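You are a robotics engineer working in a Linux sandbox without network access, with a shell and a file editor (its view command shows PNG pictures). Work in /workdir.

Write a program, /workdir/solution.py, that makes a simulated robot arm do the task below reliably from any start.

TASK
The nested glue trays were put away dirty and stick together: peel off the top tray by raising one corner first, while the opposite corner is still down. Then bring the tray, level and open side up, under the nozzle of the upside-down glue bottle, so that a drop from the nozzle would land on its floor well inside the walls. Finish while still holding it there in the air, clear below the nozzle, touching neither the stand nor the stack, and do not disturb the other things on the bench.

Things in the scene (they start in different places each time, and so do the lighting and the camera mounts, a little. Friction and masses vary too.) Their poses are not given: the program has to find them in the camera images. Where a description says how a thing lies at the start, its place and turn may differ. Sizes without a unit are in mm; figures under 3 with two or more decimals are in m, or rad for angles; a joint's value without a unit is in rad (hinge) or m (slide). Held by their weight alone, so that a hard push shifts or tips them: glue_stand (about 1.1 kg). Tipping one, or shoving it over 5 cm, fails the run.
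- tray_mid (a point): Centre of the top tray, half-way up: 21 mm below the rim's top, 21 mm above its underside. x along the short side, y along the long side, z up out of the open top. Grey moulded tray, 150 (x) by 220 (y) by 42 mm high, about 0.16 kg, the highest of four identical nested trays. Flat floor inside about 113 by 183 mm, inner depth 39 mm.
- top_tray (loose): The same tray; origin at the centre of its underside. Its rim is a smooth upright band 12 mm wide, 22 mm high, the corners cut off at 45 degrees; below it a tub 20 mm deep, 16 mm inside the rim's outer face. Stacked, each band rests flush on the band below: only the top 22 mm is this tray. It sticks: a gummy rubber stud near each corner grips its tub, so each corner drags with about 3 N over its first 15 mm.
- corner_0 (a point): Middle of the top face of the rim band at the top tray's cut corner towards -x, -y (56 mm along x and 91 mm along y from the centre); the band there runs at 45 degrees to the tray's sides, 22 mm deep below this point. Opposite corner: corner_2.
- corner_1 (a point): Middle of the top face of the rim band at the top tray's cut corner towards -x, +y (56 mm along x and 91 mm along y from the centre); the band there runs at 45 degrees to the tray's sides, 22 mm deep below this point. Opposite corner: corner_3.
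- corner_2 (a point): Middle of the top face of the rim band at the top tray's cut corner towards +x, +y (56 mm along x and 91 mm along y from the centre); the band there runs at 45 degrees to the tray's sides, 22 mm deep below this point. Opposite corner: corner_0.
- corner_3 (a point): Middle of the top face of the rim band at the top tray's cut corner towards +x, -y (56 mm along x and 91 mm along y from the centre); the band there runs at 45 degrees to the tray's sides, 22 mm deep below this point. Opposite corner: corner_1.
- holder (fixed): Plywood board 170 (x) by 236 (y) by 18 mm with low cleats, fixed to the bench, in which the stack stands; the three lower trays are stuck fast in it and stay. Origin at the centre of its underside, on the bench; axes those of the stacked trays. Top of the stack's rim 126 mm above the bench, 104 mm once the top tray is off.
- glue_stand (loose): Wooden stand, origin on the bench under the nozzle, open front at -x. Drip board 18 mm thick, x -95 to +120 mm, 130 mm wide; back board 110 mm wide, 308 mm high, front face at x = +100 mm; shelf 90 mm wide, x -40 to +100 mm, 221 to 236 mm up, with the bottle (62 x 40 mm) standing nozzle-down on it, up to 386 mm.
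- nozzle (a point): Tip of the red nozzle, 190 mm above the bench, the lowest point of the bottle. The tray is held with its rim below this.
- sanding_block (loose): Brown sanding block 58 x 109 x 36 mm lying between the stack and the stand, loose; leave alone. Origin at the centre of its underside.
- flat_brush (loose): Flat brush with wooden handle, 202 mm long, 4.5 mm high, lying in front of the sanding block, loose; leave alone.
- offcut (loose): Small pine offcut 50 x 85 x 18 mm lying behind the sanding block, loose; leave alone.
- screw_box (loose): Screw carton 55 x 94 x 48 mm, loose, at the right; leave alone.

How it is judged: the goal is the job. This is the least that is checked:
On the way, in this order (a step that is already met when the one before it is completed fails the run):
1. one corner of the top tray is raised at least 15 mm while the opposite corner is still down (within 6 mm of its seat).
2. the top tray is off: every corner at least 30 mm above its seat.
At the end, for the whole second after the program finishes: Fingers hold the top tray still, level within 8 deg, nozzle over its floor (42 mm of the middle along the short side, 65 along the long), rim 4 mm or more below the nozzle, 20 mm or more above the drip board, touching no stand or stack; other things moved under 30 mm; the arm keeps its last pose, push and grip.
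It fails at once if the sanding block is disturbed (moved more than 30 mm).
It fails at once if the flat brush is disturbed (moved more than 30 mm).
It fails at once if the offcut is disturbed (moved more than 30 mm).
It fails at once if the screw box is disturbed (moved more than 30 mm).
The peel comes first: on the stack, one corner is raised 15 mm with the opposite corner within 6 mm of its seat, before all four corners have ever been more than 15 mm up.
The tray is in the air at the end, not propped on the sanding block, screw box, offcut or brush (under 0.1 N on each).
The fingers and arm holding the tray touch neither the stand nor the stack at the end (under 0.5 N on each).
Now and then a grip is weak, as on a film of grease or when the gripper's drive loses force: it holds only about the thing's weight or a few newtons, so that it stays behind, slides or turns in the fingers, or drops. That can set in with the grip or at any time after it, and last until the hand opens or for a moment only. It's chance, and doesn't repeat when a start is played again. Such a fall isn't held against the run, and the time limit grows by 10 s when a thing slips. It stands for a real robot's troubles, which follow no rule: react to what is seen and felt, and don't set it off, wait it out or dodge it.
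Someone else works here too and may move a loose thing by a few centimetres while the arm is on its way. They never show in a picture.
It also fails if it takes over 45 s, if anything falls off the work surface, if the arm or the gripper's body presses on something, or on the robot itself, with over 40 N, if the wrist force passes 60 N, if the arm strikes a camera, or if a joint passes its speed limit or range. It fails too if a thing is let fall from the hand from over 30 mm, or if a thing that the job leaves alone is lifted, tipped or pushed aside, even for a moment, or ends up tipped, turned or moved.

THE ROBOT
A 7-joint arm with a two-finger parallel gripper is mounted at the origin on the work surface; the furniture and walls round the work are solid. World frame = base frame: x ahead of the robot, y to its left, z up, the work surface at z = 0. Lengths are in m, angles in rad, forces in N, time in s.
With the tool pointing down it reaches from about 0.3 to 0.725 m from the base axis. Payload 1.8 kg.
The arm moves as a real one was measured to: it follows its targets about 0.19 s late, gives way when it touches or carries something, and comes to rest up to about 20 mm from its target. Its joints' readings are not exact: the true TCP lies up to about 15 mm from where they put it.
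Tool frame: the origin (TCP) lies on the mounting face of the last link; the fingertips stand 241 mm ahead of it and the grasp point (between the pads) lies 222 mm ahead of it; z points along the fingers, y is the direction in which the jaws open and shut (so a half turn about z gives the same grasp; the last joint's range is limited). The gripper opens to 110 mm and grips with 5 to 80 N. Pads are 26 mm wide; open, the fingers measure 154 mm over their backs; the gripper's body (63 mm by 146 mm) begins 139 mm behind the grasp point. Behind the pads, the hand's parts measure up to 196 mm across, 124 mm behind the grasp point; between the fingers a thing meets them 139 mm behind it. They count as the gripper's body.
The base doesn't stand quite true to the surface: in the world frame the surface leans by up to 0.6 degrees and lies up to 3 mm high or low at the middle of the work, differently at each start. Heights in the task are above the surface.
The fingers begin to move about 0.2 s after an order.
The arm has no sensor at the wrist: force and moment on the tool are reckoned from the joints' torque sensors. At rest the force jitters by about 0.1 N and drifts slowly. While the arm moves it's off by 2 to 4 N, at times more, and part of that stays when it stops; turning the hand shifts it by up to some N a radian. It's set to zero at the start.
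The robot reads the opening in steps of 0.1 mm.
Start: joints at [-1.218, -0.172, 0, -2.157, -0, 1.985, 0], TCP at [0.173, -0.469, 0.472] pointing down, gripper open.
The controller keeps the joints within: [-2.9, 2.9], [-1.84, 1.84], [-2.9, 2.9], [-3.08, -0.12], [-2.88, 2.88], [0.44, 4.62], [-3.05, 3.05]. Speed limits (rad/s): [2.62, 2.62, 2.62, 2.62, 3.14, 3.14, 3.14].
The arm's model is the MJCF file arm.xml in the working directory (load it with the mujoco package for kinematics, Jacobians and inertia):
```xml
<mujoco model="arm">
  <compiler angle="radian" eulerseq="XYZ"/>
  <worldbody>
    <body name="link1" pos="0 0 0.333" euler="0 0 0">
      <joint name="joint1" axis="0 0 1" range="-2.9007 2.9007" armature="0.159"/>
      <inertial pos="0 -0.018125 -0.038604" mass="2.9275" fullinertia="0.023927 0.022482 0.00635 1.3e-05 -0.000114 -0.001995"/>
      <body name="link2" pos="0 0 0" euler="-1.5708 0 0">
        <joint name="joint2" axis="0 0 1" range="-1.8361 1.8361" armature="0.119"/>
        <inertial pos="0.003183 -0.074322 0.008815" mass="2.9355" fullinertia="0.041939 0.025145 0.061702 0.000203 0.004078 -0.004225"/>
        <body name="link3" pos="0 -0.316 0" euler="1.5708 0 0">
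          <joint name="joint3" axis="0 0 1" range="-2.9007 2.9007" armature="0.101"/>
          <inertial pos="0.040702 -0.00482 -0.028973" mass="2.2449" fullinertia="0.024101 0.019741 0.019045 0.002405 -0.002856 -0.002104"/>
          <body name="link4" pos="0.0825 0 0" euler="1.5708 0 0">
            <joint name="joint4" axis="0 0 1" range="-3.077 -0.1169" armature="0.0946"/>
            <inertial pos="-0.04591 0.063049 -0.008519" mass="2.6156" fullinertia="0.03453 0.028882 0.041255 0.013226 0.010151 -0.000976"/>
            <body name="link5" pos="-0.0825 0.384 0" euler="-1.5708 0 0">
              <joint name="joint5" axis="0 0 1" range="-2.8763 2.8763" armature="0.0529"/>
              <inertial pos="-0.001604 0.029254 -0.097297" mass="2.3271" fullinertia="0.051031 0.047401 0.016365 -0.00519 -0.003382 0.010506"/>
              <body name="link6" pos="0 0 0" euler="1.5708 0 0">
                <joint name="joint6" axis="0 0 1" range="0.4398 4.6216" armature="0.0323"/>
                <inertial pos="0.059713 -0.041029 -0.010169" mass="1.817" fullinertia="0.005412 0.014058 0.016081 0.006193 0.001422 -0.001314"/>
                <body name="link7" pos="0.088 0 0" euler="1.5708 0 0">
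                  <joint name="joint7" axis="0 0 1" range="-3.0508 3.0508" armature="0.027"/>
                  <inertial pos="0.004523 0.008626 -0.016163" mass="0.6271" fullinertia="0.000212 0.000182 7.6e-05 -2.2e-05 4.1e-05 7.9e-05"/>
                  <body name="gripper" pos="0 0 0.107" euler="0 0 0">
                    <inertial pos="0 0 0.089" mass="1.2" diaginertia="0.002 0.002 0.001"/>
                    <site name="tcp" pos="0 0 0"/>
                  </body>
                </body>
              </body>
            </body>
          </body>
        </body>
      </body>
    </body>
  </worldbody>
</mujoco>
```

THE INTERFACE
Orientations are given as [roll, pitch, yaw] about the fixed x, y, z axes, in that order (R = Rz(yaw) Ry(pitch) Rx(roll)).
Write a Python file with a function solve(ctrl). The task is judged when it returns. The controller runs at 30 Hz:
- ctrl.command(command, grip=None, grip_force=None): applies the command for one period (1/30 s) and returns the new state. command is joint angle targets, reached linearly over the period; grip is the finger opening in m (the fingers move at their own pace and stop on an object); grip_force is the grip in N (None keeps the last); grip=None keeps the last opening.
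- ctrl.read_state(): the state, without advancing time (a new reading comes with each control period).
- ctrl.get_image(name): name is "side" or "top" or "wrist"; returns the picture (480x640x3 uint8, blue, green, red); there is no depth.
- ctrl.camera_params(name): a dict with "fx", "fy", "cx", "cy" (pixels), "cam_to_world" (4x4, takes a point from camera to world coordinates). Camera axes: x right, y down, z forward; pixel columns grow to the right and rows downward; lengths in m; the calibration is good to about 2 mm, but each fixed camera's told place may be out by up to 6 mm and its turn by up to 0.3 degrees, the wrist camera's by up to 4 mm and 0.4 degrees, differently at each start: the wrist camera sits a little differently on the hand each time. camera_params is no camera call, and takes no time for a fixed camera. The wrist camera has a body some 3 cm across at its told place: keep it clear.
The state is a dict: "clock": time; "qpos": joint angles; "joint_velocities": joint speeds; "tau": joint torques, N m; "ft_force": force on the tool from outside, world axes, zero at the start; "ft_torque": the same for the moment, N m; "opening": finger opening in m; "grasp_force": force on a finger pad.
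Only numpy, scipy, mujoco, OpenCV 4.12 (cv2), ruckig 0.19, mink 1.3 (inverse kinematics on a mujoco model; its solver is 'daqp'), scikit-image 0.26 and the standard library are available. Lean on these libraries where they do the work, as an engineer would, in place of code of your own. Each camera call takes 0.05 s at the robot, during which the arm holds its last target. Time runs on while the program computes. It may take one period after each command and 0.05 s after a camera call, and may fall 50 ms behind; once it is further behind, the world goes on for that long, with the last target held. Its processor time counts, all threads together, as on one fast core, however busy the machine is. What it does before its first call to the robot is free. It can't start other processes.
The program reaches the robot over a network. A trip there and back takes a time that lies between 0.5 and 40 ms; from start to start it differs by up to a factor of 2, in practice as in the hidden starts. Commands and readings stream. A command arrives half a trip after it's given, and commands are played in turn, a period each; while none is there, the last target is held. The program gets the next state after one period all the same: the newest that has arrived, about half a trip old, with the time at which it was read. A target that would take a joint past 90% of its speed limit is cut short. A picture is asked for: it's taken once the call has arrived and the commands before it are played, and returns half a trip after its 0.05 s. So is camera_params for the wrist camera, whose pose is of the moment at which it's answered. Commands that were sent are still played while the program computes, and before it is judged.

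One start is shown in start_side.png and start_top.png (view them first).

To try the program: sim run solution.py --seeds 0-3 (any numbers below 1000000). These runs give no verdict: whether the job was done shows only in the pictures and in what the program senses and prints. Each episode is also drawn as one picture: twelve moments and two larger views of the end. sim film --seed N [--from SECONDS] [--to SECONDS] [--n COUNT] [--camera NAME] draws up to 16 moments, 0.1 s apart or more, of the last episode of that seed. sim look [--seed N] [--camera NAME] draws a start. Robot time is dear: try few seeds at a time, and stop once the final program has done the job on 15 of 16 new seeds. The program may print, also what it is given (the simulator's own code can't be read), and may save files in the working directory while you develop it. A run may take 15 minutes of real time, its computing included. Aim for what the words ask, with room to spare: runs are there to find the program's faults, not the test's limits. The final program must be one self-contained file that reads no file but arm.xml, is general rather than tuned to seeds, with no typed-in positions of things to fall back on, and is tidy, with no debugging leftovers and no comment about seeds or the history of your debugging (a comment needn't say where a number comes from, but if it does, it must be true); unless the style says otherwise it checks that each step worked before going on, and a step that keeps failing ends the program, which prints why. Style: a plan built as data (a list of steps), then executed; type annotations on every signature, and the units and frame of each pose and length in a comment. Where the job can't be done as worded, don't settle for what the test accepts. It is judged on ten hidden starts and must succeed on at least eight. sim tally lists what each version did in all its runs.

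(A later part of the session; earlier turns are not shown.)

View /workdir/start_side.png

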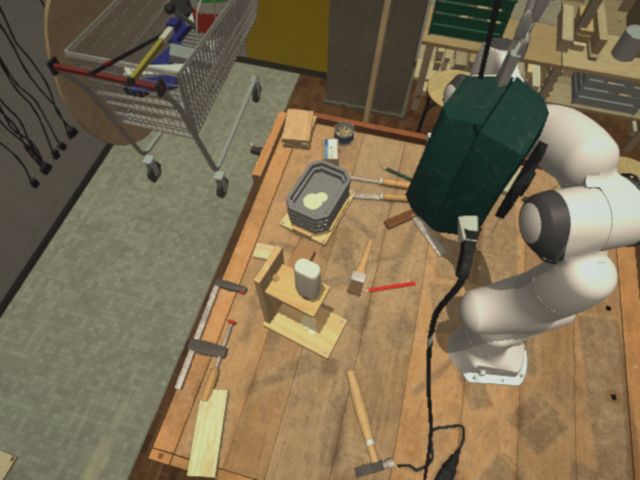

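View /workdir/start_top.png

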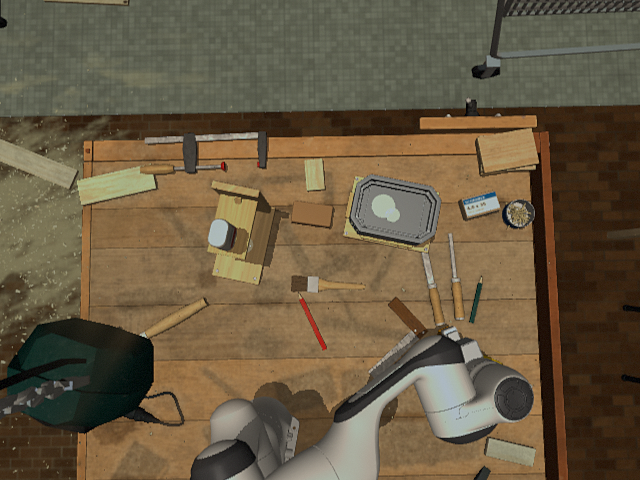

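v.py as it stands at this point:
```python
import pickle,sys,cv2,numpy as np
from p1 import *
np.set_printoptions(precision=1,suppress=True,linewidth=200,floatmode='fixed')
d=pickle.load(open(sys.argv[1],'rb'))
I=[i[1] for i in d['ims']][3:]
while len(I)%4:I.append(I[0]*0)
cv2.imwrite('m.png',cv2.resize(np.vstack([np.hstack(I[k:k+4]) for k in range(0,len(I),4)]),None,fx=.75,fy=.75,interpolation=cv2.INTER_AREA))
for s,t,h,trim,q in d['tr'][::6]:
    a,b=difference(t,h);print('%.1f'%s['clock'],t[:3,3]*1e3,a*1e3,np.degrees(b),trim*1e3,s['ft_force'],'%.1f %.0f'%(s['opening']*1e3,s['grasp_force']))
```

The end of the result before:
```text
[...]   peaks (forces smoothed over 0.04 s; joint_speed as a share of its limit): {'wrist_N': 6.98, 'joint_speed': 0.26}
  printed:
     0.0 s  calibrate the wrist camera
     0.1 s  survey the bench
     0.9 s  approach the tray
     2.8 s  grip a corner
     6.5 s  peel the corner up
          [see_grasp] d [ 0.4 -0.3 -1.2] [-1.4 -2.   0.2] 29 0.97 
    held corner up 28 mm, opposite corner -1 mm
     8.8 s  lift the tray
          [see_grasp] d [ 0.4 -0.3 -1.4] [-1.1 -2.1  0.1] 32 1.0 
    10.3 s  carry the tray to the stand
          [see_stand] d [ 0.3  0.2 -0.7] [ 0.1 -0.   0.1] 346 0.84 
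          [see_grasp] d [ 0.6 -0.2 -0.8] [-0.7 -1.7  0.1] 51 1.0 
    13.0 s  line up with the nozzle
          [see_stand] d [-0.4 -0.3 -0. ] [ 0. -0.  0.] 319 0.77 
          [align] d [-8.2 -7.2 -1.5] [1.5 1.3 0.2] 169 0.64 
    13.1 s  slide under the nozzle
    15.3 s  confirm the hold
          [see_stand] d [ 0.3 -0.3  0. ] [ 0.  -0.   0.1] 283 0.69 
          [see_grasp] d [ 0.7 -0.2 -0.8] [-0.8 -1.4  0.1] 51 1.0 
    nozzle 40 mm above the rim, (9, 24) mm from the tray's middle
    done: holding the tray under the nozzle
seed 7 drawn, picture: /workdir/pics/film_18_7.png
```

```bash
cd /workdir; cat > g.py <<'E'
import pickle,sys
for s in sys.argv[1:]:
    d=pickle.load(open(f'data/r{s}.pkl','rb'));last=(0,0);o=[]
    for st,*_ in d['tr']:
        c=(st['opening']*1e3,st['grasp_force'])
        if (c[0]<16 or c[1]>0) and(abs(c[0]-last[0])>.3 or abs(c[1]-last[1])>4): o.append('%.2f:%.1f/%.0f'%(st['clock'],*c));last=c
    print(s,' '.join(o))
E
python g.py 0 1 2 3 4 5 6 7; python v.py data/r4.pkl | cut -c1-170 | sed -n '12,80p'
```

View /workdir/pics/film_13_2.png

```text
0 6.49:10.2/23 6.53:9.5/70
1 8.75:23.0/0 8.78:12.0/0 8.82:9.6/60
2 6.09:10.2/23 6.12:9.5/70 6.29:8.3/52 6.33:10.2/16 6.36:11.3/8 7.39:13.1/0 14.03:10.2/25 14.06:7.8/70
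3 5.99:10.2/22 6.03:9.3/70 6.19:8.2/52 6.22:10.1/16 6.26:11.4/6 7.29:13.2/0 13.87:10.2/24 13.90:7.7/70 14.07:8.1/52 14.10:10.2/16 14.13:11.1/9 15.20:12.8/0 21.77:10.2/24 21.80:7.7/70
4 6.64:12.0/4 6.67:9.5/70 6.84:8.4/53 6.88:9.6/29 6.94:9.9/24 7.94:10.2/13 14.62:12.0/1 14.66:7.8/70
5 5.97:10.2/25 6.01:9.5/70
6 6.84:12.0/1 6.88:9.5/70 7.14:8.4/53 7.17:10.2/18 7.21:10.9/12 7.74:8.2/70 7.78:7.3/70 8.24:8.1/43 8.28:14.2/0 14.88:12.0/0 14.91:7.7/70
7 6.30:23.0/6 6.33:12.5/6 6.37:9.6/70
3.0 [457.4 -65.3 229.6] [ 3.0  3.6 -0.4] [ 0.1  0.1 -0.3] [ 18.9 -12.2  -6.0   3.1   9.4  -4.5  10.3] [1.0 0.2 0.3] 40.1 0
3.3 [457.4 -65.4 229.1] [ 1.9  3.8 -0.6] [ 0.1  0.2 -0.3] [ 11.9 -18.5  -3.6  -2.2   9.5  -3.9   3.3] [2.0 0.6 1.0] 40.1 0
3.5 [458.3 -66.2 222.4] [-1.8  4.8  2.1] [ 0.2  0.5 -0.3] [  4.9 -22.8  -1.1  -6.4   9.1  -0.5  -3.7] [3.7 1.2 2.1] 40.1 0
3.7 [460.7 -68.4 204.5] [-3.7  4.0  6.0] [ 0.4  0.1 -0.5] [ -1.7 -20.5   1.4  -7.2   6.7   6.5 -10.7] [0.6 1.5 2.1] 40.1 0
3.9 [463.9 -71.4 180.2] [-2.3  0.9  6.0] [ 0.2 -0.2 -0.3] [ -5.1 -13.5   3.8  -2.6   4.3  10.0 -16.0] [ 1.4  2.7 -0.3] 40.1 0
4.1 [466.7 -74.0 158.8] [0.1 0.4 1.8] [ 0.1 -0.2  0.0] [ -7.0  -8.9   6.3   1.9   3.6   7.5 -17.2] [0.9 0.4 1.9] 40.1 0
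4.3 [468.1 -75.3 147.8] [ 1.4  0.2 -1.0] [ 0.1 -0.1  0.3] [ -8.9 -11.5   8.6   3.0   2.7   2.2 -14.6] [ 1.8 -0.4  1.2] 40.1 0
4.5 [468.3 -75.5 146.0] [ 1.0  0.2 -0.4] [ 0.1 -0.0  0.3] [-10.5 -14.6  10.5   2.3   1.7  -0.8 -10.1] [2.0 0.1 1.1] 40.1 0
4.8 [468.3 -75.5 146.0] [ 1.1  0.4 -0.4] [ 0.1 -0.0  0.3] [-11.9 -16.6  11.9   1.1   0.6  -2.2  -5.4] [1.7 0.0 1.2] 40.1 0
5.0 [468.3 -75.4 144.8] [1.0 0.1 0.8] [ 0.1 -0.0  0.3] [-13.1 -18.5  13.0  -0.2  -0.6  -3.3  -0.7] [2.0 0.4 1.2] 40.1 0
5.2 [468.3 -75.0 140.0] [-2.0  0.2  2.1] [0.1 0.2 0.2] [-13.7 -18.4  14.0  -1.9  -1.8  -0.6   4.2] [2.4 1.2 1.2] 40.1 0
5.4 [468.2 -74.3 132.0] [-1.9  0.6  2.3] [ 0.1  0.0 -0.0] [-13.6 -14.4  14.2  -0.2  -3.3   3.9   7.2] [1.1 1.6 1.6] 40.1 0
5.6 [468.1 -73.5 123.8] [-0.2  0.3  1.2] [ 0.1 -0.1 -0.1] [-12.5 -10.9  13.1   2.8  -5.1   3.8   7.6] [1.5 1.7 0.8] 40.1 0
5.8 [468.1 -73.0 118.2] [ 0.3 -0.1 -0.3] [ 0.1  0.0 -0.1] [-10.6 -11.3  11.8   3.3  -7.3   2.5   8.5] [0.9 2.1 0.4] 40.1 0
6.0 [468.0 -72.8 116.4] [ 0.3 -0.1 -0.4] [ 0.1 -0.0 -0.1] [ -8.2 -13.2  10.4   2.8  -9.7   1.5  10.0] [0.9 1.5 1.1] 40.1 0
6.2 [468.0 -72.8 116.4] [ 0.3  0.0 -0.3] [ 0.1 -0.0 -0.1] [ -5.6 -14.3   8.8   2.2 -12.2   1.1  11.6] [1.1 1.4 0.8] 40.1 0
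6.5 [468.0 -72.8 116.4] [ 0.3 -0.2 -0.3] [ 0.1  0.0 -0.0] [ -5.2 -14.5   8.5   2.0 -12.6   1.1  11.8] [1.0 0.8 1.2] 40.1 0
6.7 [468.0 -72.8 116.4] [ 0.0 -0.3 -0.4] [0.1 0.0 0.0] [ -5.2 -14.5   8.5   2.0 -12.6   1.1  11.8] [0.1 2.2 1.2] 9.5 70
6.9 [468.0 -72.8 116.4] [-0.0 -0.1 -0.4] [0.0 0.0 0.0] [ -4.3 -14.8   7.8   1.9 -13.0   1.1  12.4] [0.6 0.7 1.3] 9.6 29
7.1 [468.0 -72.8 116.4] [-0.0 -0.1 -0.4] [0.0 0.0 0.0] [ -3.9 -15.0   7.4   1.8 -13.1   1.1  12.6] [0.8 0.5 1.3] 9.9 24
7.3 [468.0 -72.5 117.3] [ 0.1 -0.5 -1.3] [ 0.0  0.0 -0.0] [ -1.3 -16.2   5.3   1.5 -14.1   0.9  14.2] [1.1 0.6 0.2] 9.9 24
7.5 [467.8 -71.9 119.1] [-0.1 -0.7 -1.7] [ 0.0  0.0 -0.0] [  1.8 -18.4   3.2   1.7 -15.0  -0.9  15.6] [ 2.0 -0.3 -2.6] 9.9 24
7.7 [467.8 -71.8 119.3] [-0.1 -0.4 -0.5] [ 0.0 -0.0 -0.0] [  4.8 -19.4   1.1   2.6 -15.6  -2.8  16.7] [ 1.3  0.3 -3.7] 9.7 24
7.9 [467.8 -71.8 119.3] [-0.1 -0.4 -0.5] [ 0.0 -0.0 -0.0] [  5.3 -19.4   0.7   2.7 -15.7  -3.0  16.9] [ 1.5  0.5 -3.7] 9.7 24
8.1 [467.8 -71.8 119.3] [-0.0 -0.2 -0.3] [ 0.0 -0.0  0.0] [  5.3 -19.4   0.7   2.7 -15.7  -3.0  16.9] [ 2.0  0.9 -2.0] 36.7 0
8.3 [467.8 -71.8 119.3] [ 0.0  0.1 -0.3] [ 0.0 -0.1  0.1] [  5.3 -19.4   0.7   2.7 -15.7  -3.0  16.9] [ 2.1  1.1 -2.1] 39.9 0
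8.5 [467.8 -71.8 120.9] [ 0.2  0.0 -1.6] [ 0.0 -0.1  0.1] [  7.5 -19.4  -1.4   3.7 -16.3  -4.7  18.1] [ 1.8  1.0 -2.5] 39.9 0
8.7 [467.8 -71.8 131.4] [ 1.1 -0.1 -3.1] [-0.1 -0.3  0.1] [  9.7 -19.7  -3.5   6.3 -16.7 -10.0  18.9] [ 2.6  0.1 -2.6] 40.1 0
8.9 [467.8 -71.8 151.8] [-0.2  0.2 -2.2] [-0.1 -0.2  0.1] [ 11.4 -17.8  -5.6   8.7 -16.4 -14.1  19.0] [ 1.9  0.6 -0.3] 40.1 0
9.1 [467.8 -71.8 173.7] [-1.8  0.2 -1.8] [-0.2  0.1 -0.0] [ 12.5 -13.0  -7.8  10.5 -15.2 -12.2  17.7] [ 1.7  0.2 -1.0] 40.1 0
9.3 [467.8 -71.8 187.8] [-1.3 -0.3 -0.8] [-0.2  0.2 -0.1] [ 13.6  -9.6  -9.9  11.7 -13.1  -8.9  15.3] [ 0.8  0.7 -0.7] 40.1 0
9.5 [467.8 -71.8 191.4] [ 0.1 -0.5  0.5] [-0.2  0.1 -0.1] [ 14.9  -9.4 -12.0  10.0 -10.7  -5.3  12.4] [0.7 0.7 0.4] 40.1 0
9.7 [467.8 -71.8 191.5] [ 0.1 -0.7  0.5] [-0.2  0.1 -0.1] [ 16.3 -10.6 -14.1   7.7  -8.3  -2.9   9.3] [1.0 0.8 0.1] 40.1 0
9.9 [467.8 -71.8 195.2] [ 0.1 -1.0 -3.1] [-0.2  0.1 -0.2] [ 17.6 -11.9 -15.8   5.7  -5.8  -1.2   6.3] [ 1.1  0.4 -0.5] 40.1 0
10.1 [467.8 -71.8 213.9] [ 0.9 -1.0 -7.9] [-0.3 -0.2 -0.2] [ 18.8 -14.8 -16.9   9.8  -3.1  -6.9   2.8] [ 1.8  2.2 -2.1] 40.1 0
10.3 [467.8 -71.8 232.5] [-1.3 -0.4  3.0] [-0.3 -0.2 -0.2] [ 18.5 -12.6 -17.5  14.0   0.2 -10.2  -1.6] [-0.0  1.0  0.4] 40.1 0
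10.5 [467.8 -71.8 236.3] [-1.6 -0.8  6.9] [-0.3 -0.1 -0.3] [ 17.5  -5.6 -17.7   9.6   3.8  -3.2  -6.6] [0.3 0.7 1.7] 40.1 0
10.7 [467.8 -71.8 236.3] [-3.2 -0.8 -1.1] [-0.2  0.7 -0.3] [ 16.6  -2.2 -17.3   5.6   7.4   3.8 -11.7] [1.6 1.6 1.0] 40.1 0
10.9 [467.8 -71.8 236.3] [-1.1 -1.1 -2.5] [-0.2  0.5 -0.1] [ 15.6  -6.7 -16.7   3.4  11.1   9.5 -16.2] [0.1 1.8 0.6] 40.1 0
11.2 [467.8 -71.8 236.2] [ 0.3 -0.6 -1.4] [-0.1  0.2 -0.0] [ 14.6 -11.8 -16.2   1.4  14.4  11.0 -18.8] [0.1 2.0 0.5] 40.1 0
11.4 [467.9 -72.0 232.5] [ 1.5 -0.5  2.2] [-0.1 -0.1 -0.0] [ 13.6 -15.2 -15.6  -1.2  16.3  12.1 -20.2] [-0.4  2.6  1.1] 40.1 0
11.6 [468.1 -72.5 218.0] [0.2 0.1 5.8] [-0.1 -0.2  0.1] [ 12.2 -15.1 -15.0  -4.1  18.2  12.6 -21.5] [1.6 2.0 1.8] 40.1 0
11.8 [468.4 -73.4 194.0] [-1.1  0.6  5.3] [-0.1 -0.1  0.1] [  9.7 -10.5 -13.4  -2.9  19.7  14.1 -22.2] [2.2 1.2 2.1] 40.1 0
12.0 [468.8 -74.3 169.2] [0.7 0.1 2.7] [-0.0 -0.2  0.1] [  6.3  -7.8 -10.8   0.4  20.7  11.4 -22.0] [1.8 1.1 0.7] 40.1 0
12.2 [469.0 -74.9 152.6] [ 1.3 -0.8  0.2] [ 0.0 -0.2  0.1] [  4.1  -9.5  -8.1   2.0  21.1   5.9 -20.9] [2.1 2.2 0.4] 40.1 0
12.4 [469.1 -75.1 147.2] [ 0.5 -0.4 -0.4] [ 0.0 -0.1  0.1] [  2.5 -12.0  -5.4   2.4  21.1   1.6 -19.2] [2.1 2.4 2.2] 40.1 0
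12.6 [469.1 -75.1 147.0] [ 0.4 -0.4 -0.2] [ 0.0 -0.1  0.1] [  0.6 -12.6  -2.7   2.6  21.0  -0.1 -17.4] [2.2 2.5 2.0] 40.1 0
12.9 [469.1 -75.1 146.7] [ 0.5 -0.4  0.1] [ 0.0 -0.1  0.1] [ -1.3 -13.0   0.0   2.7  20.7  -1.5 -15.5] [2.3 2.4 1.9] 40.1 0
13.1 [469.0 -74.9 143.8] [-0.5 -0.5  1.9] [0.1 0.1 0.1] [ -3.1 -12.8   2.7   2.2  20.4  -1.3 -13.6] [2.3 2.4 2.4] 40.1 0
13.3 [468.8 -74.4 137.2] [-1.9 -0.3  1.7] [0.1 0.2 0.1] [ -4.5 -10.8   5.3   1.9  19.9   3.1 -11.2] [2.4 2.5 3.0] 40.1 0
13.5 [468.5 -73.7 128.6] [-0.2 -0.1  0.5] [0.1 0.0 0.2] [-5.3 -9.9  7.0  3.0 19.1  4.3 -8.0] [1.6 1.6 1.4] 40.1 0
13.7 [468.2 -73.1 121.2] [ 0.4 -0.2  0.5] [0.1 0.0 0.2] [ -5.3 -11.3   7.5   3.1  18.0   3.0  -4.1] [1.7 2.8 1.6] 40.1 0
13.9 [468.1 -72.8 117.4] [ 0.2 -0.2  0.3] [ 0.1 -0.0  0.1] [ -4.7 -12.3   7.8   2.7  16.6   2.3  -0.8] [2.0 2.0 1.0] 40.1 0
14.1 [468.1 -72.8 116.7] [-0.1  0.0  0.1] [ 0.1 -0.0  0.1] [ -3.9 -12.0   7.8   3.1  15.0   1.7   2.4] [2.9 1.6 1.4] 40.1 0
14.4 [468.1 -72.8 116.7] [-0.1  0.1  0.1] [ 0.1 -0.0  0.1] [ -3.3 -11.5   7.6   3.5  13.9   1.6   4.6] [2.7 1.8 1.4] 40.1 0
14.6 [468.1 -72.8 116.7] [-0.1  0.1  0.1] [ 0.1 -0.0  0.1] [ -3.3 -11.5   7.6   3.5  13.9   1.6   4.6] [2.7 1.9 1.3] 33.2 0
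14.8 [468.1 -72.8 116.7] [-0.2  0.0  0.1] [ 0.1 -0.0  0.1] [ -3.3 -11.5   7.6   3.5  13.9   1.6   4.6] [1.1 0.9 2.2] 7.6 70
15.0 [468.1 -72.8 116.9] [-0.2  0.0 -0.1] [ 0.1 -0.1  0.1] [ -2.3 -10.8   7.2   4.2  12.3   1.4   7.5] [1.0 0.8 2.2] 7.6 70
15.2 [468.1 -72.7 118.2] [-0.5  0.1 -1.3] [ 0.2 -0.3 -0.3] [-0.9 -9.4  6.8  6.8  9.9 -1.2  9.9] [ 2.4 -0.2 -0.4] 7.6 70
15.4 [468.2 -72.6 121.1] [-0.7 -0.0 -4.0] [ 0.2 -0.3 -0.3] [ 1.7 -8.4  6.2 12.3  5.8 -7.8 10.2] [ 2.5 -0.5 -3.0] 7.6 70
15.6 [468.4 -72.5 124.9] [-0.9 -0.1 -6.0] [ 0.1  0.1 -0.1] [  3.4 -12.7   5.5  16.4   4.5 -14.7   9.4] [ 2.1 -1.2 -5.0] 7.6 70
15.8 [468.7 -72.3 128.8] [-0.9  0.1 -4.6] [ 0.1  0.1 -0.1] [  4.2 -19.4   4.8  17.8   4.5 -19.1   7.7] [ 1.9 -0.2 -6.7] 7.6 70
16.0 [469.1 -72.1 132.6] [-0.5 -0.0 -1.8] [ 0.1 -0.1 -0.1] [  5.0 -23.1   4.1  19.1   4.2 -21.9   6.6] [ 0.7  0.3 -5.6] 7.6 70
16.2 [469.6 -71.8 136.4] [-0.1  1.4  4.2] [ 0.1 -0.3 -0.1] [  5.2 -20.9   3.5  19.2   3.5 -19.8   5.5] [-1.1  0.2 -3.4] 7.6 70
16.4 [470.1 -71.6 140.1] [-0.0  0.8  2.9] [-0.0 -0.4 -0.0] [  3.7 -14.0   2.8  18.6   3.4 -14.6   3.2] [-1.9 -0.7 -3.1] 7.6 70
16.6 [470.4 -71.4 142.5] [-0.2  0.1 -0.2] [ 0.1  0.0 -0.1] [  3.6 -11.0   2.1  18.9   3.5 -13.2   2.1] [-1.1  1.0 -1.3] 7.6 70
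16.8 [470.6 -71.4 143.5] [-0.1  0.0  0.5] [ 0.0  0.2 -0.0] [  4.3 -12.7   1.4  16.3   3.0 -10.0   2.0] [-0.5  0.4 -2.0] 7.6 70
17.0 [470.6 -71.4 143.6] [ 0.0 -0.0  0.7] [ 0.0  0.1 -0.0] [  5.2 -14.1   0.8  13.1   2.4  -6.2   2.3] [-0.9 -0.2 -1.8] 7.6 70
17.2 [470.6 -71.4 143.8] [ 0.0 -0.0  0.6] [ 0.0  0.2 -0.0] [  6.0 -15.3   0.1  10.0   1.9  -2.6   2.7] [-1.0 -0.2 -1.9] 7.6 70
```

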